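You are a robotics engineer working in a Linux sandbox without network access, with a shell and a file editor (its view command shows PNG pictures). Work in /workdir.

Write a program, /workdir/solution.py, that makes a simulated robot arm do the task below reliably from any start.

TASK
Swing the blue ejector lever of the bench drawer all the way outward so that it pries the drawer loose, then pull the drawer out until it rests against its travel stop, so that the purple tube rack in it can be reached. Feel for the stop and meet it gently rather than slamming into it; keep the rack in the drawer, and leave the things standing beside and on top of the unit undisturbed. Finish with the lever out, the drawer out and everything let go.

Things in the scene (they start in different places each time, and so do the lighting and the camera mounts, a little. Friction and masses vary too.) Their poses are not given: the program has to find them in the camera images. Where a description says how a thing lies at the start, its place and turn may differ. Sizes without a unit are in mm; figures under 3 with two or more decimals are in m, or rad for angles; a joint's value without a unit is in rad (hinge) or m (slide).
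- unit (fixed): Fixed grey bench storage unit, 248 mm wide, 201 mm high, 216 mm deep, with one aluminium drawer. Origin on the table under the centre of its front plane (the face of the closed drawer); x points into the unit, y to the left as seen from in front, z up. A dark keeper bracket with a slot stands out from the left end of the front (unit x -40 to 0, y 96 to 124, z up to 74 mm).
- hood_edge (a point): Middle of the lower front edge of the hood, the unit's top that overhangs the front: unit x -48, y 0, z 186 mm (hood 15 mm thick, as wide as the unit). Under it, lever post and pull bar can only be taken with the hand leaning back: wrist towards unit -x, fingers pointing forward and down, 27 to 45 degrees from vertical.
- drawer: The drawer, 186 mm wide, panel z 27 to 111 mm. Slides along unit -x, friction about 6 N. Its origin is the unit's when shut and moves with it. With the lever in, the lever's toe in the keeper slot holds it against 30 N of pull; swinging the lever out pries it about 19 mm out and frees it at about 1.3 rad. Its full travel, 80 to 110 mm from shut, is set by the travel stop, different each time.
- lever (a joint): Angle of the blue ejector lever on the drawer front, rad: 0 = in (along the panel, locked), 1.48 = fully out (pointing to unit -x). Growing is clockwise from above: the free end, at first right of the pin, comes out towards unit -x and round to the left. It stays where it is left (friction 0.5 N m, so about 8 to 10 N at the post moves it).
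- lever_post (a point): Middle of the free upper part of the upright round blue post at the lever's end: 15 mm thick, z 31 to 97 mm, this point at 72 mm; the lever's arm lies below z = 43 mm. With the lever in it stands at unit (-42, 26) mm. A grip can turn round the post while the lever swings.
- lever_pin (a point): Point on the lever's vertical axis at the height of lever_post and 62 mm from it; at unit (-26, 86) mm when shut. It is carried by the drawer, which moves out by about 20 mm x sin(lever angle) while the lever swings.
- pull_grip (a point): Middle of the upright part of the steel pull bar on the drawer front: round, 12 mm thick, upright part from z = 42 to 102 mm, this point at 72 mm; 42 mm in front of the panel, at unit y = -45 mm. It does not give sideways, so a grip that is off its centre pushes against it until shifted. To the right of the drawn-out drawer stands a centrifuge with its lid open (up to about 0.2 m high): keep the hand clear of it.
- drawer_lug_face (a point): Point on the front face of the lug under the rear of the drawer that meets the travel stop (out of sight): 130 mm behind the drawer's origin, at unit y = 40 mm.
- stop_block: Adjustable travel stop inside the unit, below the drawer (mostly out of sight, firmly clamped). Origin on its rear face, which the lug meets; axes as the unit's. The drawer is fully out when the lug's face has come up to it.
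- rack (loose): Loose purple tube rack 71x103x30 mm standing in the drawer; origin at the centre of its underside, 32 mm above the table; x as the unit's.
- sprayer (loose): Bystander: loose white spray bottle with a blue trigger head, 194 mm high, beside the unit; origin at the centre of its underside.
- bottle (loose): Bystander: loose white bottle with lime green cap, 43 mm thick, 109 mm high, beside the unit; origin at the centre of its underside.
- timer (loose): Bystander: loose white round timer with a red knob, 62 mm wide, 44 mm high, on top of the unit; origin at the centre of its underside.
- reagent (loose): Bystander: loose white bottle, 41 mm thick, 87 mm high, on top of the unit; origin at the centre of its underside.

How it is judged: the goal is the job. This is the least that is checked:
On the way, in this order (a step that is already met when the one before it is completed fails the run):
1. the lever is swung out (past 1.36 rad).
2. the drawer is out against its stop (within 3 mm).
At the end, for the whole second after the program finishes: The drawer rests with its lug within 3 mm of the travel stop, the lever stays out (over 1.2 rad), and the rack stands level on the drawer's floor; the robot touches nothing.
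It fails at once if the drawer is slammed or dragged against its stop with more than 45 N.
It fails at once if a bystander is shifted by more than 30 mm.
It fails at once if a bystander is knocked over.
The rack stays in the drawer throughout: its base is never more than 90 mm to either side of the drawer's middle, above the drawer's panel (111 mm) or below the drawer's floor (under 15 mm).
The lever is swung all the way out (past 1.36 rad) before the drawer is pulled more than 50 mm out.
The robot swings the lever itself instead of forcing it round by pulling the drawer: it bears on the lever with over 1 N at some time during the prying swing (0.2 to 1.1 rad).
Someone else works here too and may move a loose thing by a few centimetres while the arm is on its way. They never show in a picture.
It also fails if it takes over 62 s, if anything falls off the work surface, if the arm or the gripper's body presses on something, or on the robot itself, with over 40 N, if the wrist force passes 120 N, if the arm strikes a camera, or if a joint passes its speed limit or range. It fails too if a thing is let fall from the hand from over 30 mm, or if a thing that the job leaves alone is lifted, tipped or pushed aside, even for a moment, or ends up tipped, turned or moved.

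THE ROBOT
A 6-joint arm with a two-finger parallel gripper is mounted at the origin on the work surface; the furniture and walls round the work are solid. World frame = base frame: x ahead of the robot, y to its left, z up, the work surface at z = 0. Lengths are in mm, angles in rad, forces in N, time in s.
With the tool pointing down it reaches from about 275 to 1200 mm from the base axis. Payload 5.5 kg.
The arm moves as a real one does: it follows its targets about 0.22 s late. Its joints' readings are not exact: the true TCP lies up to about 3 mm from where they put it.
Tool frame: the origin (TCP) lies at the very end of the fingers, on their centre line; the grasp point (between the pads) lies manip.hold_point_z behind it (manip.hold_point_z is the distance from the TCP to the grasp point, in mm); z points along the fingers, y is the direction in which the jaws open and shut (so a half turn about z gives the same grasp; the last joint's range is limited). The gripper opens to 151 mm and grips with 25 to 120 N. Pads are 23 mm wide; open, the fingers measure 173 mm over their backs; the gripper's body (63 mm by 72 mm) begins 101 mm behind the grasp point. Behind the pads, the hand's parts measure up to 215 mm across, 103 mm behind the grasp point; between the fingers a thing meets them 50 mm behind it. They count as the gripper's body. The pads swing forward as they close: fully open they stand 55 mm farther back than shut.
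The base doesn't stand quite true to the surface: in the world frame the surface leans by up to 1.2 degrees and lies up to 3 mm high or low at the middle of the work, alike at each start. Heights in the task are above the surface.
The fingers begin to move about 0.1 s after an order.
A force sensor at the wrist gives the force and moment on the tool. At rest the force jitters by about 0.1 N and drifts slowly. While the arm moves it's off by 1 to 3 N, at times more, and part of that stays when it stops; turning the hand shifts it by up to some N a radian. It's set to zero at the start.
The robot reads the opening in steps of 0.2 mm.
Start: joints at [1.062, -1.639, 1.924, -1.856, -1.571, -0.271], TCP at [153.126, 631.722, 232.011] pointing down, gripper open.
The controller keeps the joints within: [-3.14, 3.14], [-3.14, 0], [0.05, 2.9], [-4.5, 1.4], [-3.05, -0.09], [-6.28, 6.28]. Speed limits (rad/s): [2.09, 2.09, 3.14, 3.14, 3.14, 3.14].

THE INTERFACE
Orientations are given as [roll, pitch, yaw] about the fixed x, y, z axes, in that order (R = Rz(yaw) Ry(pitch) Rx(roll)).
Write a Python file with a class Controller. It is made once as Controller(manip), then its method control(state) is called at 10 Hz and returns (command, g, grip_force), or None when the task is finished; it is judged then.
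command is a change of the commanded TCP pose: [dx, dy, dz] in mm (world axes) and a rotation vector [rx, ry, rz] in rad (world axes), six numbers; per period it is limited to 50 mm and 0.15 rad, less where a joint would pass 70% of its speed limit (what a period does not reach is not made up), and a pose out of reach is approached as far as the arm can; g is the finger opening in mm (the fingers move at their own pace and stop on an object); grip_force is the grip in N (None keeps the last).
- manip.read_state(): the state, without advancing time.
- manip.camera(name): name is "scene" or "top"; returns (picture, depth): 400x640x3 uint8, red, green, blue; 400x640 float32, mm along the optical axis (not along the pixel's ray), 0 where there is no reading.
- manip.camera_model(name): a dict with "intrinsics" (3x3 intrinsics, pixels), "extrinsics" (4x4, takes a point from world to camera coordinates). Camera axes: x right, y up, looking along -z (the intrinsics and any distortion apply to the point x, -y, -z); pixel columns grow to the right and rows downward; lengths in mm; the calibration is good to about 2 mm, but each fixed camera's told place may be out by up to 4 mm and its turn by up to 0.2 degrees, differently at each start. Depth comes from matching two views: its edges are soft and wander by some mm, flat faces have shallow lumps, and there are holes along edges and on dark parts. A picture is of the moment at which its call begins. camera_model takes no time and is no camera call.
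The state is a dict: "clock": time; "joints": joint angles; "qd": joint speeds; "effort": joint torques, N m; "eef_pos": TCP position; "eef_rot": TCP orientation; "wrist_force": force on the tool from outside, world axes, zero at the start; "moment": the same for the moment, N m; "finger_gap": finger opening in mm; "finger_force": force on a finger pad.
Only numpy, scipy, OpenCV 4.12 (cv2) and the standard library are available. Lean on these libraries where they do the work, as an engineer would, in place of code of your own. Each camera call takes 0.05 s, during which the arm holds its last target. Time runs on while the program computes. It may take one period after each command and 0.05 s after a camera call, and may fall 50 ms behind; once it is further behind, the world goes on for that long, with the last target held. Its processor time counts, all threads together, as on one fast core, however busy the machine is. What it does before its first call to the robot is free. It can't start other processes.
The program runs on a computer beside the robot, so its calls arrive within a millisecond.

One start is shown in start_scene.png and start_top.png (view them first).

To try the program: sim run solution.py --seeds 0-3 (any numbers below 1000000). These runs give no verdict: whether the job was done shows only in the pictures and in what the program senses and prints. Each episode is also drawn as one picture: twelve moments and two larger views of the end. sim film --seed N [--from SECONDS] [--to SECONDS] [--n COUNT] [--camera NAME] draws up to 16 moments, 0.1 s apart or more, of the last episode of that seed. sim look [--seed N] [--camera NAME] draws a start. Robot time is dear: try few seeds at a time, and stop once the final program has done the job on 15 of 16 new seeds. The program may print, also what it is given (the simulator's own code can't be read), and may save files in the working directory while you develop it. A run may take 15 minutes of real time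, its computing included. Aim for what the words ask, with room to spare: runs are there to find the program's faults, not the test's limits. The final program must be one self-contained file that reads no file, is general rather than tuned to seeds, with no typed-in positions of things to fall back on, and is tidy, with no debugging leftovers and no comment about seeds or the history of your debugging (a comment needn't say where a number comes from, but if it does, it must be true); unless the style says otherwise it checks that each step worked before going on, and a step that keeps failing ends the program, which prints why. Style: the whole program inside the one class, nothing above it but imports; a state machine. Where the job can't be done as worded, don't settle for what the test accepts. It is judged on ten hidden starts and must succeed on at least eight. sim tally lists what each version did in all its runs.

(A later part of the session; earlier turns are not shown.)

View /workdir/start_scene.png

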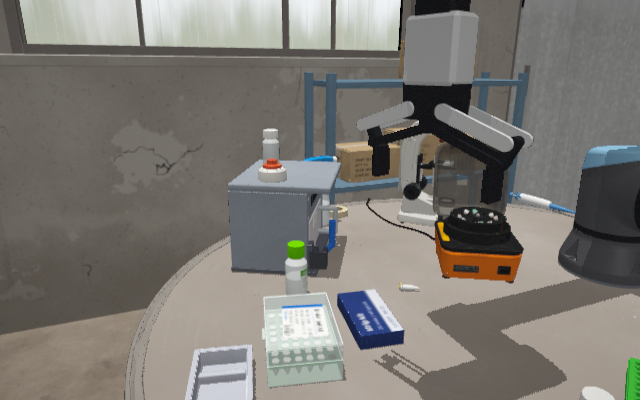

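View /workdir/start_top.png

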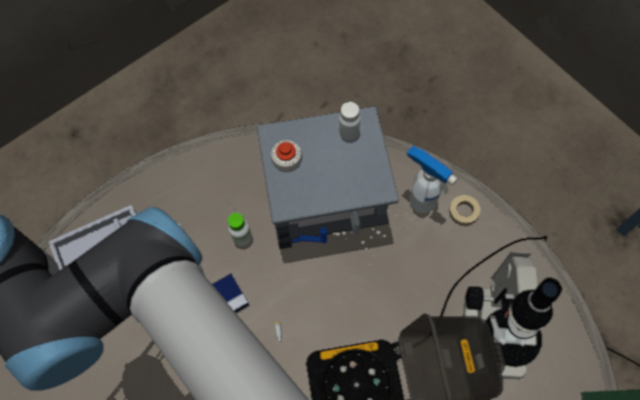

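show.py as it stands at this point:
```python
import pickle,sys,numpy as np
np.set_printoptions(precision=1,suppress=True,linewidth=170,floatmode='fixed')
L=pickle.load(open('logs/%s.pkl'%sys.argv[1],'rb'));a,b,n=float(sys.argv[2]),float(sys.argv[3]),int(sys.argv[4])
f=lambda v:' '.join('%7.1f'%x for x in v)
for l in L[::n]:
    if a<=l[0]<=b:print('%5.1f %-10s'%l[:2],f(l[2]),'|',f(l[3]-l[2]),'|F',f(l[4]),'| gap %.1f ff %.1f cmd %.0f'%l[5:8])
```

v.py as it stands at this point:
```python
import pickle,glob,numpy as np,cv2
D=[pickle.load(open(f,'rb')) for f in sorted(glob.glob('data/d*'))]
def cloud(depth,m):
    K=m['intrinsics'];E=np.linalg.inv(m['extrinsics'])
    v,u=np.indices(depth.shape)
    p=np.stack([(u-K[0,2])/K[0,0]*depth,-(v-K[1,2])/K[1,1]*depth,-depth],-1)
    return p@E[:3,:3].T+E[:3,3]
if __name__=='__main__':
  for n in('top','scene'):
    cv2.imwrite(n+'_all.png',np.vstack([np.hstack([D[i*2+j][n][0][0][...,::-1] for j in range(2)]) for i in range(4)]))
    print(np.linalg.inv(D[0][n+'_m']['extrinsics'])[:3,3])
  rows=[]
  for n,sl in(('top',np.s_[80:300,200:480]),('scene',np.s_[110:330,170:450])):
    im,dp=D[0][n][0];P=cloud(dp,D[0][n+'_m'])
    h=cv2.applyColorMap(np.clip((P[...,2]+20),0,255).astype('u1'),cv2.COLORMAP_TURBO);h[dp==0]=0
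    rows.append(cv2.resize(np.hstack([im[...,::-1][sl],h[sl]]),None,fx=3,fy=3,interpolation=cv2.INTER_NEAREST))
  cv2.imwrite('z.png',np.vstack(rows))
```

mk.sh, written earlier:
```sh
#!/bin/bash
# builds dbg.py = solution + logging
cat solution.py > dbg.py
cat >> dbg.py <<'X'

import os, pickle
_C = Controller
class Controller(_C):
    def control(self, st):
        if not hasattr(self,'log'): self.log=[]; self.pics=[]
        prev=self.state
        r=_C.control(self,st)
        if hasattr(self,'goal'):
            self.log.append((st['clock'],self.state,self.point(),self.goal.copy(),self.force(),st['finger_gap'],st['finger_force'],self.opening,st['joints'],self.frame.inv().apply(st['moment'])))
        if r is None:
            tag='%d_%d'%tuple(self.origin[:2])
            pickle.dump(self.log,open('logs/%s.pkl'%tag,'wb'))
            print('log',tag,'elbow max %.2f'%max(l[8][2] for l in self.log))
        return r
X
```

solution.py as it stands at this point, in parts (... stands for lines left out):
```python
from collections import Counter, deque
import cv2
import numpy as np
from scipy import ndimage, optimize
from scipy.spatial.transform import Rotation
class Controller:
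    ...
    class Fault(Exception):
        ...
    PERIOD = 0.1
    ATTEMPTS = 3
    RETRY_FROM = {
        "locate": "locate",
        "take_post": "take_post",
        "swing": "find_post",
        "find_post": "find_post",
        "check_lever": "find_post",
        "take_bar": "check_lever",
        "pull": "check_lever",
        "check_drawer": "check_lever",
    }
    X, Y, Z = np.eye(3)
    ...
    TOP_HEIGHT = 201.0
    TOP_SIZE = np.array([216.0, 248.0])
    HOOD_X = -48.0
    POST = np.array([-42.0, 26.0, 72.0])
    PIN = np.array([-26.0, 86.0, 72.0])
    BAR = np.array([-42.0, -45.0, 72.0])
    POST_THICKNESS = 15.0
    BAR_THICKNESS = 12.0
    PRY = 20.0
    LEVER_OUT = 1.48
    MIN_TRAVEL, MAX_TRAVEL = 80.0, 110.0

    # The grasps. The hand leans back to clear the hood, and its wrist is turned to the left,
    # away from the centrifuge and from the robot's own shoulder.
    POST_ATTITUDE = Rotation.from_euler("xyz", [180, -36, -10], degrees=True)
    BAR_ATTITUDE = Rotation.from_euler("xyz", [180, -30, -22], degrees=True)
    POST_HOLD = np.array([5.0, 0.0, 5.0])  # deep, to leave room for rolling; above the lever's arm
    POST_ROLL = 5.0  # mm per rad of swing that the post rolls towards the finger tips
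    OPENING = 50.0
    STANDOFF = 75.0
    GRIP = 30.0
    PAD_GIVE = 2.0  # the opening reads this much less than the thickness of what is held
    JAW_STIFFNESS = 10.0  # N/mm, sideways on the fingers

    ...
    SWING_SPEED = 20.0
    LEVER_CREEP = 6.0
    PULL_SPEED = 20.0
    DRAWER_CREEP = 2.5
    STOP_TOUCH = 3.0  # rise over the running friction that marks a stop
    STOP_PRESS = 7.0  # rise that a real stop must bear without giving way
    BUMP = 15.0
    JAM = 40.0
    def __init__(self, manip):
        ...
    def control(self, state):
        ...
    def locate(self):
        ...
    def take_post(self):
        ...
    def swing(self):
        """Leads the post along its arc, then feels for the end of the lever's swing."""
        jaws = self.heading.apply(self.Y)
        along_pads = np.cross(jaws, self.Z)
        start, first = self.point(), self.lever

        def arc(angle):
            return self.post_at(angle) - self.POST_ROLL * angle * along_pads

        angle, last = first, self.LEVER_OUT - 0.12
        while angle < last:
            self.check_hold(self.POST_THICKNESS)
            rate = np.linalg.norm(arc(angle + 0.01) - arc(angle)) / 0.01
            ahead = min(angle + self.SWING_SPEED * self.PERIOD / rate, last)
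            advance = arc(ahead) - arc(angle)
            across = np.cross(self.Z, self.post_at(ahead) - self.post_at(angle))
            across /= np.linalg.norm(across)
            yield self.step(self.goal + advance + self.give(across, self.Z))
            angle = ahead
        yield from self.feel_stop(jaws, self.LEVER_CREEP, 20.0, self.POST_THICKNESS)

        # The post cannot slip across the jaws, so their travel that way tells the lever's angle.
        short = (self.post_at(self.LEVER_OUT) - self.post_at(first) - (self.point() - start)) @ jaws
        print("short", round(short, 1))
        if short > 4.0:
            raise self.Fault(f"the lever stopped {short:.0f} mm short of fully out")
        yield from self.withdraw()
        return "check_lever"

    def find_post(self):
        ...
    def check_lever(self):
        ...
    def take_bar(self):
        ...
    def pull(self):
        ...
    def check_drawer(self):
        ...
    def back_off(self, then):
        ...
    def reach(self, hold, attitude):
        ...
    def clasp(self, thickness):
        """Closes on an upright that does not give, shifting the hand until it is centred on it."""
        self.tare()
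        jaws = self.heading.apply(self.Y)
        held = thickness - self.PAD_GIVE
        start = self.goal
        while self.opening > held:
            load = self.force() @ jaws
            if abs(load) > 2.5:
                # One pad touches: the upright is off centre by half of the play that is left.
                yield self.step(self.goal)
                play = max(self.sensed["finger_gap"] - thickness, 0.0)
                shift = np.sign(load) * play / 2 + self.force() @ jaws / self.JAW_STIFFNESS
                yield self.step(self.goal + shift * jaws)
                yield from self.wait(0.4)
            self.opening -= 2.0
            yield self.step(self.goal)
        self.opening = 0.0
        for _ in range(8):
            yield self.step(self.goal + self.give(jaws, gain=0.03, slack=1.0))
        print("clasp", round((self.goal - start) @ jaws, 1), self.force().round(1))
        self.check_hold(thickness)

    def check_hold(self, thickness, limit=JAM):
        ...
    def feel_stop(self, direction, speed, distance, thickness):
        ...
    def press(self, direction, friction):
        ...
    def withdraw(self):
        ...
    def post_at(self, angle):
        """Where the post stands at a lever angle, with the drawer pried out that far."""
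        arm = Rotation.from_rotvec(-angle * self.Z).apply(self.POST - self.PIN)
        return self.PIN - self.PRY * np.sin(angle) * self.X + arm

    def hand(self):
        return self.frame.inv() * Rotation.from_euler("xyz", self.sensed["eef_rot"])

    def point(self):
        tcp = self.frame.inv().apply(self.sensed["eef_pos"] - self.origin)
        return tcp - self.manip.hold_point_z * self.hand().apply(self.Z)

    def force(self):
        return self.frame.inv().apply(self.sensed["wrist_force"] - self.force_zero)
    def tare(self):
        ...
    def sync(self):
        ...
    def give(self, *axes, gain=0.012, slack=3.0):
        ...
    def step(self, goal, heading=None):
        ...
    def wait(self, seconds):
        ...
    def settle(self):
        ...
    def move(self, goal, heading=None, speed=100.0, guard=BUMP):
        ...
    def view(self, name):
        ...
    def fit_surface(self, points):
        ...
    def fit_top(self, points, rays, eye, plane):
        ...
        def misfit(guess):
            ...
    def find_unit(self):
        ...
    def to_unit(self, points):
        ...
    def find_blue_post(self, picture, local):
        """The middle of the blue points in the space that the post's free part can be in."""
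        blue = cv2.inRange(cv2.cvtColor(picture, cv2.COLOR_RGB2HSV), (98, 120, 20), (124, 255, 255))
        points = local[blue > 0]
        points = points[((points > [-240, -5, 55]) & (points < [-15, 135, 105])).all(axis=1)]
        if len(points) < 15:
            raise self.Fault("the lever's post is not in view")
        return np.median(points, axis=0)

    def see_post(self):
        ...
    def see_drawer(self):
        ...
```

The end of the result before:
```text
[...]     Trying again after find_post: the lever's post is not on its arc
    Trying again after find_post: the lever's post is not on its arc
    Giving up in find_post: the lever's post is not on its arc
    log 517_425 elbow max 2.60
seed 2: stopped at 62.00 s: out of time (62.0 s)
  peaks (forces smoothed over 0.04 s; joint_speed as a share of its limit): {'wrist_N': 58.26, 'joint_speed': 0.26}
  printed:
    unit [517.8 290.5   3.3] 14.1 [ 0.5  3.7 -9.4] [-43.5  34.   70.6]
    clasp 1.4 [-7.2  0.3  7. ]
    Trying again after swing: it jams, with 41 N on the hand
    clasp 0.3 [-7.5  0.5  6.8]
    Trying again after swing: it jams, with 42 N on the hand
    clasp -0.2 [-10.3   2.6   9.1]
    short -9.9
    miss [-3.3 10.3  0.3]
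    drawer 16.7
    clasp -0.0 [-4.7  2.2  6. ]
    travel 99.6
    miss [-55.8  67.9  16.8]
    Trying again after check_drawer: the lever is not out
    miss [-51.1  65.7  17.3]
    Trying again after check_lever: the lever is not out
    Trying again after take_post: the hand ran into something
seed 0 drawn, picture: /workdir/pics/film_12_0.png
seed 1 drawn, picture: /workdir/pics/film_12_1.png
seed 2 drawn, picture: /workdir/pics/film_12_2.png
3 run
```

```bash
cd /workdir; python3 show.py 517_425 5 16 2; python3 show.py 517_425 24 62 3
```

View /workdir/pics/film_12_1.png

```text
  5.0 take_post    -47.3    27.9    91.6 |     9.7    -1.8   -13.7 |F    -0.2    -0.5     0.4 | gap 49.9 ff 0.0 cmd 50
  5.2 take_post    -40.6    26.7    82.1 |     3.6    -0.7    -5.1 |F     0.3    -0.2    -0.1 | gap 49.9 ff 0.0 cmd 50
  5.4 take_post    -37.7    26.1    78.0 |     0.7    -0.1    -1.0 |F     0.1    -0.4    -0.0 | gap 49.9 ff 0.0 cmd 50
  5.6 take_post    -37.0    26.0    77.1 |     0.0     0.0    -0.1 |F     0.0    -0.2     0.1 | gap 49.9 ff 0.0 cmd 50
  5.8 take_post    -36.9    26.0    76.9 |    -0.1    -0.0     0.1 |F    -0.1    -0.0     0.1 | gap 49.9 ff 0.0 cmd 46
  6.0 take_post    -36.9    26.0    76.9 |    -0.1     0.0     0.1 |F    -0.2    -0.0     0.1 | gap 46.1 ff 0.0 cmd 42
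  6.2 take_post    -36.9    26.0    76.9 |    -0.1    -0.0     0.1 |F    -0.0     0.1     0.2 | gap 42.0 ff 0.0 cmd 38
  6.4 take_post    -36.9    26.0    76.9 |    -0.1    -0.0     0.1 |F    -0.1    -0.0     0.1 | gap 38.0 ff 0.0 cmd 34
  6.6 take_post    -36.9    26.0    76.9 |    -0.1    -0.0     0.1 |F     0.0     0.0     0.1 | gap 34.0 ff 0.0 cmd 30
  6.8 take_post    -36.9    26.0    76.9 |    -0.1     0.0     0.1 |F    -0.1     0.1     0.0 | gap 30.0 ff 0.0 cmd 26
  7.0 take_post    -36.9    26.0    76.9 |    -0.1    -0.0     0.1 |F    -0.1     0.1     0.1 | gap 25.9 ff 0.0 cmd 22
  7.2 take_post    -36.9    26.0    76.9 |    -0.1    -0.0     0.1 |F    -0.1    -0.1     0.2 | gap 22.1 ff 0.0 cmd 18
  7.4 take_post    -36.9    26.0    76.9 |    -0.1    -0.0     0.1 |F     0.0    -0.0     0.1 | gap 18.0 ff 0.0 cmd 14
  7.6 take_post    -36.9    26.0    76.9 |    -0.1    -0.0     0.1 |F    -2.7    -0.2     2.7 | gap 14.4 ff 12.6 cmd 0
  7.8 take_post    -36.9    26.0    77.0 |    -0.1    -0.0    -0.0 |F    -5.4    -0.7     5.3 | gap 13.6 ff 30.0 cmd 0
  8.0 take_post    -36.9    26.0    77.0 |    -0.1    -0.1    -0.0 |F    -5.3    -0.4     5.2 | gap 13.6 ff 30.0 cmd 0
  8.2 take_post    -36.9    26.0    77.0 |    -0.1    -0.1    -0.0 |F    -5.0    -0.2     4.9 | gap 13.6 ff 30.0 cmd 0
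  8.4 swing        -36.9    26.0    77.0 |    -2.0     0.3     0.0 |F    -5.0    -0.1     4.9 | gap 13.6 ff 30.0 cmd 0
  8.6 swing        -37.4    26.2    77.2 |    -5.4     1.1    -0.2 |F     6.4    -0.0    -3.1 | gap 13.6 ff 29.8 cmd 0
  8.8 swing        -40.2    26.6    77.3 |    -6.5     1.8    -0.2 |F    10.2    -2.6    -5.0 | gap 13.4 ff 30.0 cmd 0
  9.0 swing        -43.8    27.5    77.3 |    -6.6     2.2    -0.3 |F    10.7    -3.8    -5.0 | gap 13.4 ff 30.2 cmd 0
  9.2 swing        -47.6    28.6    77.3 |    -6.6     2.6    -0.3 |F    10.2    -5.6    -3.3 | gap 13.4 ff 30.4 cmd 0
  9.4 swing        -51.3    29.7    77.2 |    -6.5     3.0    -0.3 |F     9.0    -7.5    -2.7 | gap 13.4 ff 30.5 cmd 0
  9.6 swing        -55.0    31.1    77.2 |    -6.4     3.4    -0.3 |F     8.1    -9.7    -0.8 | gap 13.4 ff 30.6 cmd 0
  9.8 swing        -58.7    32.5    77.2 |    -6.3     3.9    -0.3 |F     6.5   -12.5     1.0 | gap 13.4 ff 30.7 cmd 0
 10.0 swing        -62.3    34.2    77.2 |    -6.1     4.2    -0.3 |F     6.2   -13.1     1.0 | gap 13.4 ff 30.6 cmd 0
 10.2 swing        -65.8    36.2    77.2 |    -5.9     4.4    -0.3 |F     6.3   -12.3     1.3 | gap 13.4 ff 30.2 cmd 0
 10.4 swing        -69.2    38.4    77.2 |    -5.7     4.7    -0.2 |F     6.2   -11.7     0.8 | gap 13.4 ff 29.8 cmd 0
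 10.6 swing        -72.5    40.4    77.1 |    -5.5     5.1    -0.2 |F     3.8   -15.9     3.3 | gap 13.4 ff 29.9 cmd 0
 10.8 swing        -75.7    42.5    77.1 |    -5.2     5.7    -0.1 |F     0.2   -19.2     6.4 | gap 13.4 ff 30.1 cmd 0
 11.0 swing        -78.9    44.8    77.0 |    -5.0     6.1     0.1 |F    -2.9   -23.4     9.4 | gap 13.4 ff 30.3 cmd 0
 11.2 swing        -82.0    47.2    77.0 |    -4.7     6.6     0.3 |F    -6.2   -26.4    12.0 | gap 13.4 ff 30.4 cmd 0
 11.4 swing        -85.0    49.7    77.0 |    -4.3     7.1     0.6 |F    -9.3   -29.0    13.5 | gap 13.4 ff 30.5 cmd 0
 11.6 swing        -88.0    52.4    77.0 |    -3.8     7.5     0.8 |F   -13.4   -31.2    15.5 | gap 13.4 ff 30.6 cmd 0
 11.8 back_off     -90.9    55.2    77.0 |     0.0     0.0     0.0 |F   -17.0   -33.3    17.2 | gap 13.4 ff 30.6 cmd 0
 12.0 back_off     -92.1    56.0    76.9 |     1.2    -0.8     0.1 |F   -21.8   -22.2    19.4 | gap 13.4 ff 30.9 cmd 50
 12.2 back_off     -90.9    55.9    77.1 |     0.1    -0.7    -0.0 |F     0.1     0.0     0.0 | gap 43.8 ff 0.0 cmd 50
 12.4 back_off     -90.8    55.3    77.0 |    -6.4     1.0     8.9 |F     0.2    -0.2     0.0 | gap 49.9 ff 0.0 cmd 50
 12.6 back_off     -93.9    55.7    81.2 |   -18.7     3.3    26.2 |F     0.6     0.2    -0.4 | gap 49.9 ff 0.0 cmd 50
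 12.8 back_off    -104.4    57.7    96.1 |   -23.5     4.0    32.7 |F     0.5    -0.3    -0.3 | gap 49.9 ff 0.0 cmd 50
 13.0 back_off    -118.9    60.5   116.8 |   -15.3     2.3    21.0 |F    -0.3    -0.6     0.9 | gap 49.9 ff 0.0 cmd 50
 13.2 find_post   -129.7    62.3   131.8 |    -4.6     0.5     5.9 |F    -0.3     0.2     1.0 | gap 49.9 ff 0.0 cmd 50
 13.4 find_post   -133.2    62.8   136.6 |    -1.0     0.1     1.1 |F     0.1    -0.2     0.1 | gap 49.9 ff 0.0 cmd 50
 13.6 find_post   -134.0    62.8   137.5 |    -0.3    -0.0     0.3 |F     0.2    -0.0     0.0 | gap 49.9 ff 0.0 cmd 50
 13.8 take_post   -134.0    62.7   137.6 |     3.8    -2.6     0.1 |F    -0.1     0.4    -0.3 | gap 49.9 ff 0.0 cmd 50
 14.1 take_post   -131.3    61.0   137.6 |     1.2    -0.9     0.1 |F     0.3    -0.2     0.2 | gap 49.9 ff 0.0 cmd 50
 14.2 take_post   -130.3    60.3   137.6 |     0.1    -0.2     0.1 |F     0.2     0.0     0.2 | gap 49.9 ff 0.0 cmd 50
 14.4 take_post   -130.1    60.2   137.6 |     2.4    -0.4    -3.4 |F    -0.3     0.2     0.0 | gap 49.9 ff 0.0 cmd 50
 14.7 take_post   -128.8    60.0   135.9 |     8.0    -1.4   -11.4 |F    -0.2    -0.1     0.4 | gap 49.9 ff 0.0 cmd 50
 14.8 take_post   -124.1    59.2   129.5 |    13.1    -2.4   -18.6 |F    -0.2     0.1     0.8 | gap 49.9 ff 0.0 cmd 50
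 15.1 take_post   -116.1    57.8   118.3 |    15.4    -2.8   -21.8 |F    -0.1     0.2     0.3 | gap 49.9 ff 0.0 cmd 50
 15.2 take_post   -106.4    56.1   104.7 |    14.2    -2.6   -20.1 |F    -0.1     0.1    -0.3 | gap 49.9 ff 0.0 cmd 50
 15.4 take_post    -97.1    54.4    91.6 |     9.7    -1.8   -13.8 |F    -0.2    -0.1    -0.0 | gap 49.9 ff 0.0 cmd 50
 15.7 take_post    -90.4    53.1    82.2 |     3.6    -0.6    -5.2 |F    -0.1     0.1    -0.5 | gap 49.9 ff 0.0 cmd 50
 15.8 take_post    -87.5    52.6    78.1 |     0.7    -0.1    -1.1 |F    -0.0     0.0    -0.1 | gap 49.9 ff 0.0 cmd 50
 24.0 take_post   -127.5    74.7   118.4 |    15.4    -2.8   -21.8 |F     0.2     0.6     0.1 | gap 49.9 ff 0.0 cmd 50
 24.3 take_post   -112.9    72.1    97.9 |    12.3    -2.2   -17.4 |F     0.4    -0.7     0.1 | gap 49.9 ff 0.0 cmd 50
 24.6 take_post   -101.8    70.0    82.2 |     3.7    -0.6    -5.2 |F    -0.2    -0.2    -0.4 | gap 49.9 ff 0.0 cmd 50
 24.9 take_post    -98.4    69.4    77.5 |     0.3     0.1    -0.5 |F    -0.0    -0.2    -0.2 | gap 49.9 ff 0.0 cmd 50
 25.2 take_post    -98.1    69.3    77.0 |    -0.0     0.1    -0.0 |F    -0.0     0.0     0.0 | gap 49.9 ff 0.0 cmd 46
 25.5 take_post    -98.0    69.3    77.0 |    -0.0     0.1     0.0 |F    -0.1    -0.0     0.0 | gap 44.0 ff 0.0 cmd 40
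 25.8 take_post    -98.0    69.3    77.0 |    -0.0     0.1     0.0 |F    -0.0     0.1     0.1 | gap 38.0 ff 0.0 cmd 34
 26.1 take_post    -98.0    69.3    77.0 |    -0.1     0.1     0.0 |F    -0.1     0.1     0.1 | gap 32.1 ff 0.0 cmd 28
 26.4 take_post    -98.0    69.3    77.0 |    -0.1     0.1     0.0 |F     0.1     0.1     0.0 | gap 25.9 ff 0.0 cmd 22
 26.7 take_post    -98.0    69.3    77.0 |    -0.1     0.1     0.0 |F    -0.1     0.3     0.1 | gap 20.0 ff 0.1 cmd 16
 27.0 take_post    -97.9    70.2    77.2 |     0.0     0.7    -0.2 |F     2.1     8.0    -2.0 | gap 16.1 ff 4.2 cmd 16
 27.3 take_post    -97.8    70.7    77.1 |    -0.1     0.1    -0.1 |F    -0.5     1.0     0.6 | gap 15.9 ff 0.5 cmd 16
 27.6 take_post    -97.7    71.1    77.2 |    -0.1    -0.2    -0.2 |F    -2.7     3.5     2.4 | gap 14.4 ff 12.6 cmd 0
 27.9 take_post    -97.8    71.2    77.2 |    -0.0    -0.2    -0.2 |F    -6.7     2.5     6.0 | gap 13.6 ff 29.4 cmd 0
 28.2 take_post    -97.8    71.2    77.2 |    -0.0    -0.2    -0.2 |F    -7.0     2.2     6.4 | gap 13.6 ff 29.5 cmd 0
 28.5 swing        -97.8    71.2    77.2 |    -1.3     3.5    -0.1 |F    -5.8     1.1     5.9 | gap 13.6 ff 29.4 cmd 0
 28.8 swing        -98.7    73.6    77.2 |    -1.7     7.0    -0.1 |F     2.9   -12.6     2.4 | gap 13.6 ff 30.0 cmd 0
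 29.1 swing       -100.2    79.0    77.1 |    -0.8     7.6     0.1 |F    -5.1   -14.2     7.8 | gap 13.6 ff 31.1 cmd 0
 29.4 swing       -100.9    84.9    77.1 |    -0.2     4.8     0.3 |F    -6.0   -13.3     7.2 | gap 13.6 ff 30.8 cmd 0
 29.7 swing       -101.2    87.9    77.2 |    -0.2     0.0     0.3 |F    -2.2   -12.7     3.8 | gap 13.6 ff 30.0 cmd 0
 30.0 swing       -101.2    87.9    77.3 |     0.1     1.8     0.2 |F     1.6   -10.9     0.0 | gap 13.4 ff 30.2 cmd 0
 30.3 swing       -101.2    88.2    77.2 |     0.0     1.2     0.3 |F    -1.7   -12.8     3.0 | gap 13.6 ff 30.7 cmd 0
 30.6 swing       -101.2    88.2    77.2 |    -0.0     1.0     0.2 |F     0.4   -11.8     1.4 | gap 13.4 ff 30.4 cmd 0
 30.9 swing       -101.2    88.1    77.2 |    -0.0     1.0     0.2 |F     1.4   -10.2     0.2 | gap 13.4 ff 30.2 cmd 0
 31.2 swing       -101.2    88.0    77.3 |    -0.0     1.0     0.2 |F     2.3    -9.0    -0.6 | gap 13.4 ff 30.1 cmd 50
 31.5 swing       -101.2    88.8    77.5 |    -0.1     0.1     0.0 |F    -0.3    -0.0     0.2 | gap 43.8 ff 0.0 cmd 50
 31.8 swing       -102.0    89.0    78.5 |   -12.6     2.4    17.7 |F     0.1    -0.0    -0.4 | gap 49.9 ff 0.0 cmd 50
 32.1 swing       -114.9    91.4    96.6 |   -23.4     4.1    32.7 |F     0.2     0.3    -0.8 | gap 49.9 ff 0.0 cmd 50
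 32.4 check_lever  -135.7    95.3   126.2 |    -8.9     1.3    12.0 |F    -0.3     0.2    -0.2 | gap 49.9 ff 0.0 cmd 50
 32.7 check_lever  -143.7    96.5   137.1 |    -0.9     0.2     1.1 |F    -0.3     0.1     0.2 | gap 49.9 ff 0.0 cmd 50
 33.0 take_bar    -144.5    96.5   138.1 |     1.1    -3.0     0.0 |F    -0.2     0.1     0.1 | gap 49.9 ff 0.0 cmd 50
 33.4 take_bar    -142.2    90.5   138.0 |    15.3   -38.0    -0.3 |F    -0.9     0.9    -0.1 | gap 49.9 ff 0.0 cmd 50
 33.6 take_bar    -126.4    52.7   137.7 |    22.7   -57.4    -0.5 |F     0.2     1.2     0.4 | gap 49.9 ff 0.0 cmd 50
 34.0 take_bar    -104.9    -0.0   137.2 |    11.8   -30.9    -0.3 |F     0.1    -1.0    -0.5 | gap 49.9 ff 0.0 cmd 50
 34.2 take_bar     -94.4   -27.2   137.0 |     1.3    -3.8    -0.1 |F    -0.2    -0.4     0.5 | gap 49.9 ff 0.0 cmd 50
 34.5 take_bar     -93.2   -30.8   137.0 |     0.0    -0.2    -0.0 |F    -0.2     0.2     0.2 | gap 49.9 ff 0.0 cmd 50
 34.9 take_bar     -92.8   -31.1   136.5 |     4.1    -1.6    -7.8 |F    -0.2    -0.0    -0.1 | gap 49.9 ff 0.0 cmd 50
 35.1 take_bar     -88.3   -32.9   128.3 |    10.5    -4.3   -19.9 |F    -0.1    -0.6     0.0 | gap 49.9 ff 0.0 cmd 50
 35.5 take_bar     -78.0   -37.0   109.1 |    12.1    -5.0   -23.1 |F     0.1     0.5     0.5 | gap 49.9 ff 0.0 cmd 50
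 35.8 take_bar     -66.6   -41.6    87.7 |     7.8    -3.2   -14.7 |F     0.5    -0.5    -0.3 | gap 49.9 ff 0.0 cmd 50
 36.0 take_bar     -59.8   -44.5    74.7 |     1.4    -0.5    -2.7 |F     0.2    -0.0    -0.6 | gap 49.9 ff 0.0 cmd 50
 36.4 take_bar     -58.5   -45.1    72.2 |     0.1     0.1    -0.2 |F    -0.0    -0.0    -0.2 | gap 49.9 ff 0.0 cmd 50
 36.6 take_bar     -58.4   -45.1    72.0 |    -0.0     0.1    -0.0 |F     0.1     0.1    -0.1 | gap 48.0 ff 0.0 cmd 44
 37.0 take_bar     -58.3   -45.1    72.0 |    -0.0     0.1     0.0 |F     0.1    -0.1    -0.1 | gap 42.0 ff 0.0 cmd 38
 37.2 take_bar     -58.3   -45.1    72.0 |    -0.0     0.1     0.0 |F     0.1     0.1     0.0 | gap 36.1 ff 0.0 cmd 32
 37.5 take_bar     -58.3   -45.1    72.0 |    -0.0     0.1     0.0 |F     0.1     0.0    -0.0 | gap 30.0 ff 0.0 cmd 26
 37.9 take_bar     -58.3   -45.1    72.0 |    -0.0     0.1     0.0 |F     0.1    -0.0    -0.1 | gap 24.0 ff 0.0 cmd 20
 38.1 take_bar     -58.3   -45.1    72.0 |    -0.0     0.1    -0.0 |F     0.2     0.1    -0.1 | gap 18.0 ff 0.0 cmd 14
 38.5 take_bar     -58.1   -44.4    72.1 |    -0.2    -0.4    -0.1 |F     3.8     8.2    -3.3 | gap 12.1 ff 4.6 cmd 0
 38.8 take_bar     -58.1   -44.1    72.3 |     0.0    -0.2    -0.3 |F    -5.7     8.5     6.5 | gap 10.6 ff 30.8 cmd 0
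 39.0 take_bar     -57.9   -44.0    72.3 |    -0.1    -0.1    -0.3 |F    -5.9     4.6     6.9 | gap 10.6 ff 30.7 cmd 0
 39.4 pull         -57.9   -43.9    72.3 |    -4.1    -0.1    -0.2 |F    -2.2     3.2     4.4 | gap 10.6 ff 30.1 cmd 0
 39.6 pull         -61.4   -43.9    72.4 |    -6.6    -0.2    -0.3 |F     6.7     2.8    -3.3 | gap 10.4 ff 29.7 cmd 0
 40.0 pull         -67.3   -43.9    72.4 |    -6.7    -0.2    -0.3 |F     6.4     2.6    -3.1 | gap 10.4 ff 29.7 cmd 0
 40.2 pull         -73.2   -43.9    72.4 |    -6.8    -0.2    -0.3 |F     6.6     3.5    -2.5 | gap 10.4 ff 29.8 cmd 0
 40.5 pull         -79.2   -43.8    72.4 |    -6.8    -0.2    -0.4 |F     6.2     3.1    -2.8 | gap 10.4 ff 29.8 cmd 0
 40.9 pull         -85.2   -43.8    72.5 |    -6.8    -0.2    -0.4 |F     6.2     3.4    -2.5 | gap 10.4 ff 29.8 cmd 0
 41.1 pull         -91.1   -43.8    72.5 |    -6.9    -0.2    -0.4 |F     6.5     3.4    -2.2 | gap 10.4 ff 29.8 cmd 0
 41.5 pull         -97.1   -43.8    72.5 |    -6.9    -0.2    -0.4 |F     6.1     3.3    -1.5 | gap 10.4 ff 29.8 cmd 0
 41.8 pull        -103.1   -43.7    72.5 |    -6.9    -0.2    -0.5 |F     6.3     3.4    -1.7 | gap 10.4 ff 29.9 cmd 0
 42.0 pull        -109.1   -43.7    72.6 |    -5.4    -0.3    -0.5 |F     6.5     3.5    -1.7 | gap 10.4 ff 29.9 cmd 0
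 42.4 pull        -113.3   -43.7    72.6 |    -1.9    -0.2    -0.5 |F     6.2     3.4    -1.3 | gap 10.4 ff 29.9 cmd 0
 42.6 pull        -114.5   -43.7    72.6 |    -1.5    -0.2    -0.5 |F     6.2     3.4    -1.4 | gap 10.4 ff 29.9 cmd 0
 43.0 pull        -115.3   -43.7    72.6 |    -1.4    -0.2    -0.5 |F     6.1     3.3    -1.5 | gap 10.4 ff 29.9 cmd 0
 43.2 pull        -116.1   -43.7    72.6 |    -1.4    -0.2    -0.5 |F     6.1     3.4    -1.4 | gap 10.4 ff 29.9 cmd 0
 43.5 pull        -116.8   -43.7    72.6 |    -1.4    -0.2    -0.5 |F     6.2     3.2    -1.4 | gap 10.4 ff 29.9 cmd 0
 43.9 pull        -117.6   -43.7    72.6 |    -1.4    -0.2    -0.5 |F     6.5     3.0    -1.3 | gap 10.4 ff 29.9 cmd 0
 44.1 pull        -118.3   -43.7    72.6 |    -1.4    -0.2    -0.5 |F     6.3     3.1    -1.2 | gap 10.4 ff 29.9 cmd 0
 44.5 pull        -119.1   -43.7    72.6 |    -1.4    -0.2    -0.5 |F     6.2     3.1    -1.2 | gap 10.4 ff 29.9 cmd 0
 44.8 pull        -119.8   -43.7    72.6 |    -1.4    -0.2    -0.5 |F     6.2     3.1    -1.4 | gap 10.4 ff 29.9 cmd 0
 45.0 pull        -120.5   -43.7    72.6 |    -1.4    -0.2    -0.5 |F     6.3     2.9    -1.3 | gap 10.4 ff 29.9 cmd 0
 45.4 pull        -121.3   -43.7    72.6 |    -1.4    -0.2    -0.5 |F     6.3     3.1    -1.0 | gap 10.4 ff 29.9 cmd 0
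 45.6 pull        -122.0   -43.7    72.6 |    -1.5    -0.2    -0.6 |F     6.3     3.1    -1.2 | gap 10.4 ff 29.9 cmd 0
 46.0 pull        -122.8   -43.7    72.6 |    -1.4    -0.2    -0.5 |F     6.2     3.0    -1.1 | gap 10.4 ff 29.9 cmd 0
 46.2 pull        -123.5   -43.6    72.6 |    -1.4    -0.2    -0.6 |F     6.0     3.0    -1.0 | gap 10.4 ff 29.9 cmd 0
 46.5 pull        -124.3   -43.6    72.6 |    -1.4    -0.2    -0.6 |F     6.1     3.0    -0.9 | gap 10.4 ff 29.9 cmd 0
 46.9 pull        -125.0   -43.7    72.6 |    -1.5    -0.2    -0.6 |F     6.2     3.1    -1.0 | gap 10.4 ff 29.9 cmd 0
 47.1 pull        -125.8   -43.6    72.6 |    -1.5    -0.2    -0.6 |F     6.3     3.1    -1.0 | gap 10.4 ff 29.9 cmd 0
 47.5 pull        -126.5   -43.6    72.6 |    -1.5    -0.2    -0.6 |F     6.1     3.0    -0.8 | gap 10.4 ff 29.9 cmd 0
 47.8 pull        -127.3   -43.6    72.6 |    -1.5    -0.2    -0.5 |F     6.3     3.0    -0.8 | gap 10.4 ff 29.9 cmd 0
 48.0 pull        -128.0   -43.6    72.6 |    -1.5    -0.2    -0.6 |F     6.4     2.9    -0.6 | gap 10.4 ff 30.0 cmd 0
 48.4 pull        -128.8   -43.6    72.6 |    -1.5    -0.2    -0.6 |F     6.4     3.0    -0.8 | gap 10.4 ff 30.0 cmd 0
 48.6 pull        -129.5   -43.6    72.6 |    -1.5    -0.2    -0.6 |F     6.2     3.1    -0.8 | gap 10.4 ff 30.0 cmd 0
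 49.0 pull        -130.3   -43.6    72.6 |    -1.5    -0.2    -0.6 |F     6.2     3.1    -0.6 | gap 10.4 ff 30.0 cmd 0
 49.2 pull        -131.0   -43.6    72.6 |    -1.5    -0.2    -0.6 |F     6.3     3.0    -0.6 | gap 10.4 ff 30.0 cmd 0
 49.5 pull        -131.8   -43.6    72.6 |    -1.5    -0.2    -0.6 |F     6.2     3.0    -0.6 | gap 10.4 ff 30.0 cmd 0
 49.9 pull        -132.5   -43.6    72.6 |    -1.5    -0.2    -0.6 |F     6.3     2.9    -0.6 | gap 10.4 ff 30.0 cmd 0
 50.1 pull        -133.3   -43.6    72.6 |    -1.5    -0.2    -0.6 |F     6.2     3.0    -0.5 | gap 10.4 ff 30.0 cmd 0
 50.5 pull        -134.0   -43.6    72.6 |    -1.5    -0.2    -0.6 |F     6.1     3.2    -0.4 | gap 10.4 ff 30.0 cmd 0
 50.8 pull        -134.8   -43.6    72.6 |    -1.5    -0.3    -0.6 |F     6.2     3.0    -0.4 | gap 10.4 ff 30.0 cmd 0
 51.0 pull        -135.5   -43.6    72.7 |    -1.5    -0.3    -0.6 |F     6.3     3.2    -0.4 | gap 10.4 ff 30.0 cmd 0
 51.4 pull        -136.2   -43.6    72.7 |    -1.5    -0.3    -0.6 |F     6.2     3.1    -0.5 | gap 10.4 ff 30.0 cmd 0
 51.6 pull        -137.0   -43.6    72.7 |    -1.5    -0.3    -0.6 |F     6.1     3.2    -0.5 | gap 10.4 ff 30.0 cmd 0
 52.0 pull        -137.7   -43.6    72.7 |    -1.5    -0.2    -0.6 |F     6.1     3.2    -0.4 | gap 10.4 ff 30.0 cmd 0
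 52.2 pull        -138.5   -43.6    72.7 |    -1.5    -0.2    -0.6 |F     6.2     3.2    -0.4 | gap 10.4 ff 30.0 cmd 0
 52.5 pull        -139.2   -43.6    72.7 |    -1.5    -0.3    -0.6 |F     6.3     3.0    -0.2 | gap 10.4 ff 30.0 cmd 0
 52.9 pull        -140.0   -43.6    72.7 |    -1.5    -0.2    -0.6 |F     6.2     3.2    -0.3 | gap 10.4 ff 30.0 cmd 0
 53.1 pull        -140.7   -43.6    72.7 |    -1.5    -0.2    -0.6 |F     6.3     3.2    -0.3 | gap 10.4 ff 30.0 cmd 0
 53.5 pull        -141.3   -43.6    72.7 |    -0.4    -0.3    -0.7 |F    15.7     2.8    -8.2 | gap 10.4 ff 29.9 cmd 0
 53.8 pull        -141.1   -43.6    72.7 |    -0.9    -0.2    -0.6 |F     3.3     2.5     2.5 | gap 10.4 ff 32.0 cmd 0
 54.0 pull        -141.2   -43.6    72.7 |    -1.0    -0.3    -0.6 |F    10.7     3.0    -4.1 | gap 10.4 ff 30.7 cmd 0
 54.4 pull        -141.3   -43.6    72.7 |    -0.9    -0.3    -0.7 |F    16.5     2.8    -9.0 | gap 10.4 ff 29.9 cmd 0
 54.6 pull        -142.0   -43.9    72.1 |    -0.2     0.1    -0.1 |F    -0.1    -0.3    -0.2 | gap 24.6 ff 0.0 cmd 50
 55.0 pull        -142.2   -43.9    72.1 |    -0.0     0.1    10.4 |F     0.4    -0.1    -0.4 | gap 49.9 ff 0.0 cmd 50
 55.2 pull        -142.2   -44.0    84.4 |    -0.0     0.1    40.5 |F     0.0     0.0    -1.2 | gap 49.9 ff 0.0 cmd 50
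 55.5 pull        -141.6   -43.7   122.5 |    -0.5    -0.1    36.8 |F     0.6     0.2     0.4 | gap 49.9 ff 0.0 cmd 50
 55.9 check_drawer  -141.7   -43.7   154.9 |    -0.5    -0.1     7.2 |F     0.0    -0.3     0.9 | gap 49.9 ff 0.0 cmd 50
 56.1 check_drawer  -142.1   -43.9   161.5 |    -0.1     0.1     0.6 |F     0.1     0.0    -0.0 | gap 49.9 ff 0.0 cmd 50
 56.5 back_off    -142.1   -44.0   162.0 |     0.0     0.0    -0.1 |F     0.1     0.0    -0.2 | gap 49.9 ff 0.0 cmd 50
 56.8 check_lever  -142.1   -44.0   162.0 |    -0.0     0.1    -0.0 |F     0.2     0.2    -0.2 | gap 49.9 ff 0.0 cmd 50
 57.1 back_off    -142.1   -44.0   161.9 |     0.0     0.0     0.0 |F     0.1     0.2    -0.2 | gap 49.9 ff 0.0 cmd 50
 57.5 back_off    -142.1   -44.1   161.9 |    -0.0     0.1     0.0 |F     0.1     0.1    -0.1 | gap 49.9 ff 0.0 cmd 50
 57.8 find_post   -142.0   -44.2   161.9 |    -0.0     0.1     0.0 |F     0.2     0.2    -0.2 | gap 49.9 ff 0.0 cmd 50
 58.1 back_off    -142.0   -44.2   161.9 |    -0.0     0.0     0.0 |F     0.1     0.1    -0.0 | gap 49.9 ff 0.0 cmd 50
 58.4 find_post   -142.0   -44.3   161.9 |    -0.0     0.1     0.0 |F     0.1     0.2    -0.2 | gap 49.9 ff 0.0 cmd 50
 58.8 back_off    -142.0   -44.3   161.9 |    -0.0    -0.0    -0.0 |F     0.2     0.3    -0.1 | gap 49.9 ff 0.0 cmd 50
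 59.0 find_post   -142.0   -44.4   161.9 |    -0.0     0.1     0.0 |F     0.2     0.1    -0.2 | gap 49.9 ff 0.0 cmd 50
 59.4 back_off    -142.0   -44.4   161.9 |     0.0     0.0     0.0 |F     0.2     0.2    -0.3 | gap 49.9 ff 0.0 cmd 50
 59.7 back_off    -141.9   -44.5   161.9 |    -0.0     0.1     0.0 |F     0.3     0.2    -0.2 | gap 49.9 ff 0.0 cmd 50
```

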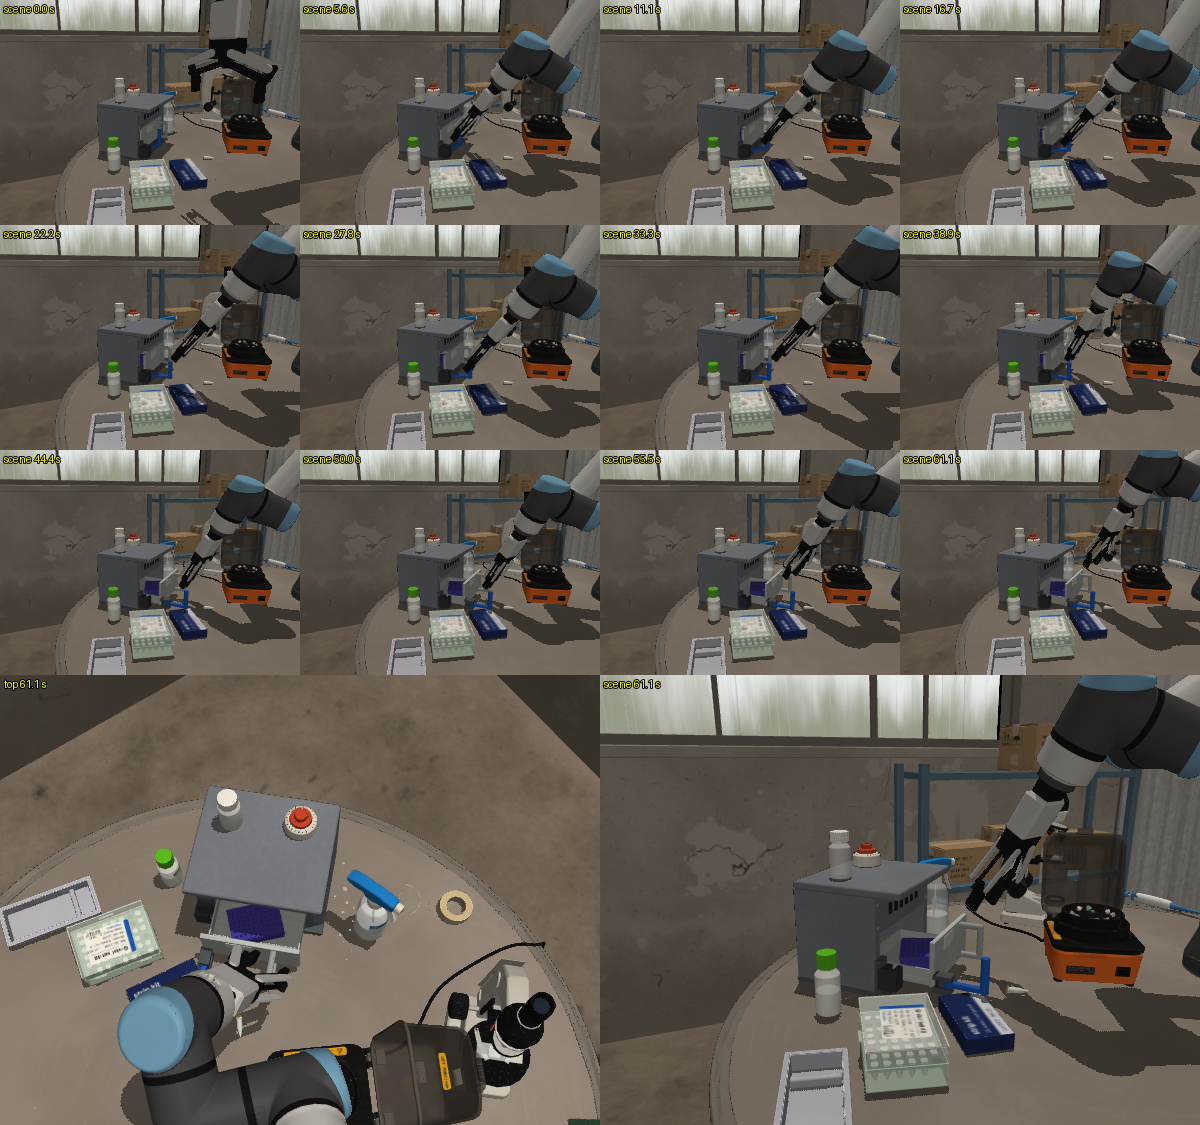

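```bash
cd /workdir; cat > h.py <<'E'
from v import *
for d in D:
    im,dp=d['scene'][0];P=cloud(dp,d['scene_m']);hsv=cv2.cvtColor(im,cv2.COLOR_RGB2HSV)
    m=(abs(hsv[...,0].astype(int)-112)<20)&(hsv[...,1]>110)&(dp>0)&(P[...,2]>55)&(P[...,2]<100)&(np.hypot(P[...,0]-460,P[...,1]-360)<120)
    print(m.sum(),np.percentile(hsv[m],[2,10,50,90,98],axis=0).T.astype(int).tolist())
im=cv2.imread('pics/film_12_1.png');h=cv2.cvtColor(im,cv2.COLOR_BGR2HSV);print(h[945,912],h[955,912],h[942,925],h[975,985])
E
python3 h.py
python3 - <<'E'
s=open('solution.py').read()
s=s.replace('''        jaws = self.heading.apply(self.Y)
        along_pads''','''        jaws = self.jaw_axis()
        along_pads''').replace('''        jaws = self.heading.apply(self.Y)
        held''','''        jaws = self.jaw_axis()
        held''')
s=s.replace('''    def point(self):''','''    def jaw_axis(self):
        """The line along which the jaws open, pointing to the unit's left."""
        return -self.heading.apply(self.Y)

    def point(self):''')
s=s.replace("POST_ROLL = 5.0","POST_ROLL = 7.0")
s=s.replace("self.give(across, self.Z))\n            angle","self.give(across, gain=0.02, slack=2.0) + self.give(self.Z))\n            angle")
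s=s.replace("(98, 120, 20), (124, 255, 255)","(100, 130, 20), (118, 255, 255)").replace("[-240, -5, 55]","[-240, -5, 66]")
s=s.replace('''        start = self.goal
        while self.opening > held:''','''        start = self.goal
        self.opening = thickness + 26.0
        yield from self.wait(0.2)
        while self.opening > held:''')
open('solution.py','w').write(s)
E
./mk.sh; sim run dbg.py --seeds 0-2
```

```text
103 [[107, 108, 108, 109, 109], [136, 199, 206, 212, 216], [88, 104, 111, 115, 171]]
82 [[108, 108, 109, 110, 110], [154, 203, 210, 218, 221], [99, 102, 123, 130, 131]]
99 [[107, 107, 107, 108, 108], [166, 197, 207, 212, 215], [122, 136, 147, 150, 152]]
86 [[110, 110, 110, 111, 111], [151, 153, 159, 163, 165], [117, 119, 122, 123, 124]]
90 [[108, 108, 108, 109, 110], [144, 201, 214, 221, 225], [97, 104, 112, 114, 114]]
96 [[109, 109, 109, 110, 111], [120, 145, 165, 170, 173], [112, 124, 137, 141, 152]]
104 [[110, 110, 111, 111, 113], [129, 154, 170, 175, 176], [135, 138, 149, 155, 157]]
84 [[108, 110, 110, 111, 111], [153, 162, 169, 174, 191], [104, 111, 117, 120, 177]]
[122 157  65] [122 159  61] [122 156  72] [109 209  99]
seed 0: ran (49.4 s)
  peaks (forces smoothed over 0.04 s; joint_speed as a share of its limit): {'wrist_N': 23.09, 'joint_speed': 0.25}
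  printed:
    unit [514.4 333.7   5.9] 11.8 [ -1.1  -1.4 -10.1] [-45.1  26.6  76.2]
    clasp 2.6 [-6.8  1.9  6.7]
    short -1.3
    miss [-2.1 -0.9  0.9]
    drawer 17.9
    clasp 4.8 [-5.9  3.1  7. ]
    travel 106.7
    miss [85.  -1.1  2.5]
    seen 105.0
    Done: the lever is out and the drawer is at its stop, 107 mm out.
    log 514_332 elbow max 2.71
seed 1: ran (42.6 s)
  peaks (forces smoothed over 0.04 s; joint_speed as a share of its limit): {'wrist_N': 20.57, 'joint_speed': 0.21}
  printed:
    unit [513.  428.8  -5.1] 14.7 [ 6.6 -7.5 -1.9] [-37.4  23.6  81.9]
    clasp -0.1 [-5.3 -0.2  5.1]
    short -1.9
    miss [-3.7 -0.3  2.6]
    drawer 16.3
    clasp 0.5 [-6.1  3.6  6.7]
    travel 98.5
    miss [77.4 -1.7 -0.2]
    seen 97.4
    Done: the lever is out and the drawer is at its stop, 99 mm out.
    log 517_425 elbow max 2.60
seed 2: ran (43.0 s)
  peaks (forces smoothed over 0.04 s; joint_speed as a share of its limit): {'wrist_N': 25.89, 'joint_speed': 0.27}
  printed:
    unit [517.8 290.5   3.3] 14.1 [ 0.2  3.7 -9.4] [-43.8  34.2  75.3]
    clasp -1.5 [-6.3  0.8  6.3]
    short -2.1
    miss [-2.5  1.   0.7]
    drawer 17.5
    clasp 0.0 [-4.7  1.8  5.8]
    travel 99.3
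    miss [77.4  0.2  1.5]
    seen 97.4
    Done: the lever is out and the drawer is at its stop, 99 mm out.
    log 517_292 elbow max 2.77
seed 0 drawn, picture: /workdir/pics/film_15_0.png
seed 1 drawn, picture: /workdir/pics/film_15_1.png
seed 2 drawn, picture: /workdir/pics/film_15_2.png
3 run
```

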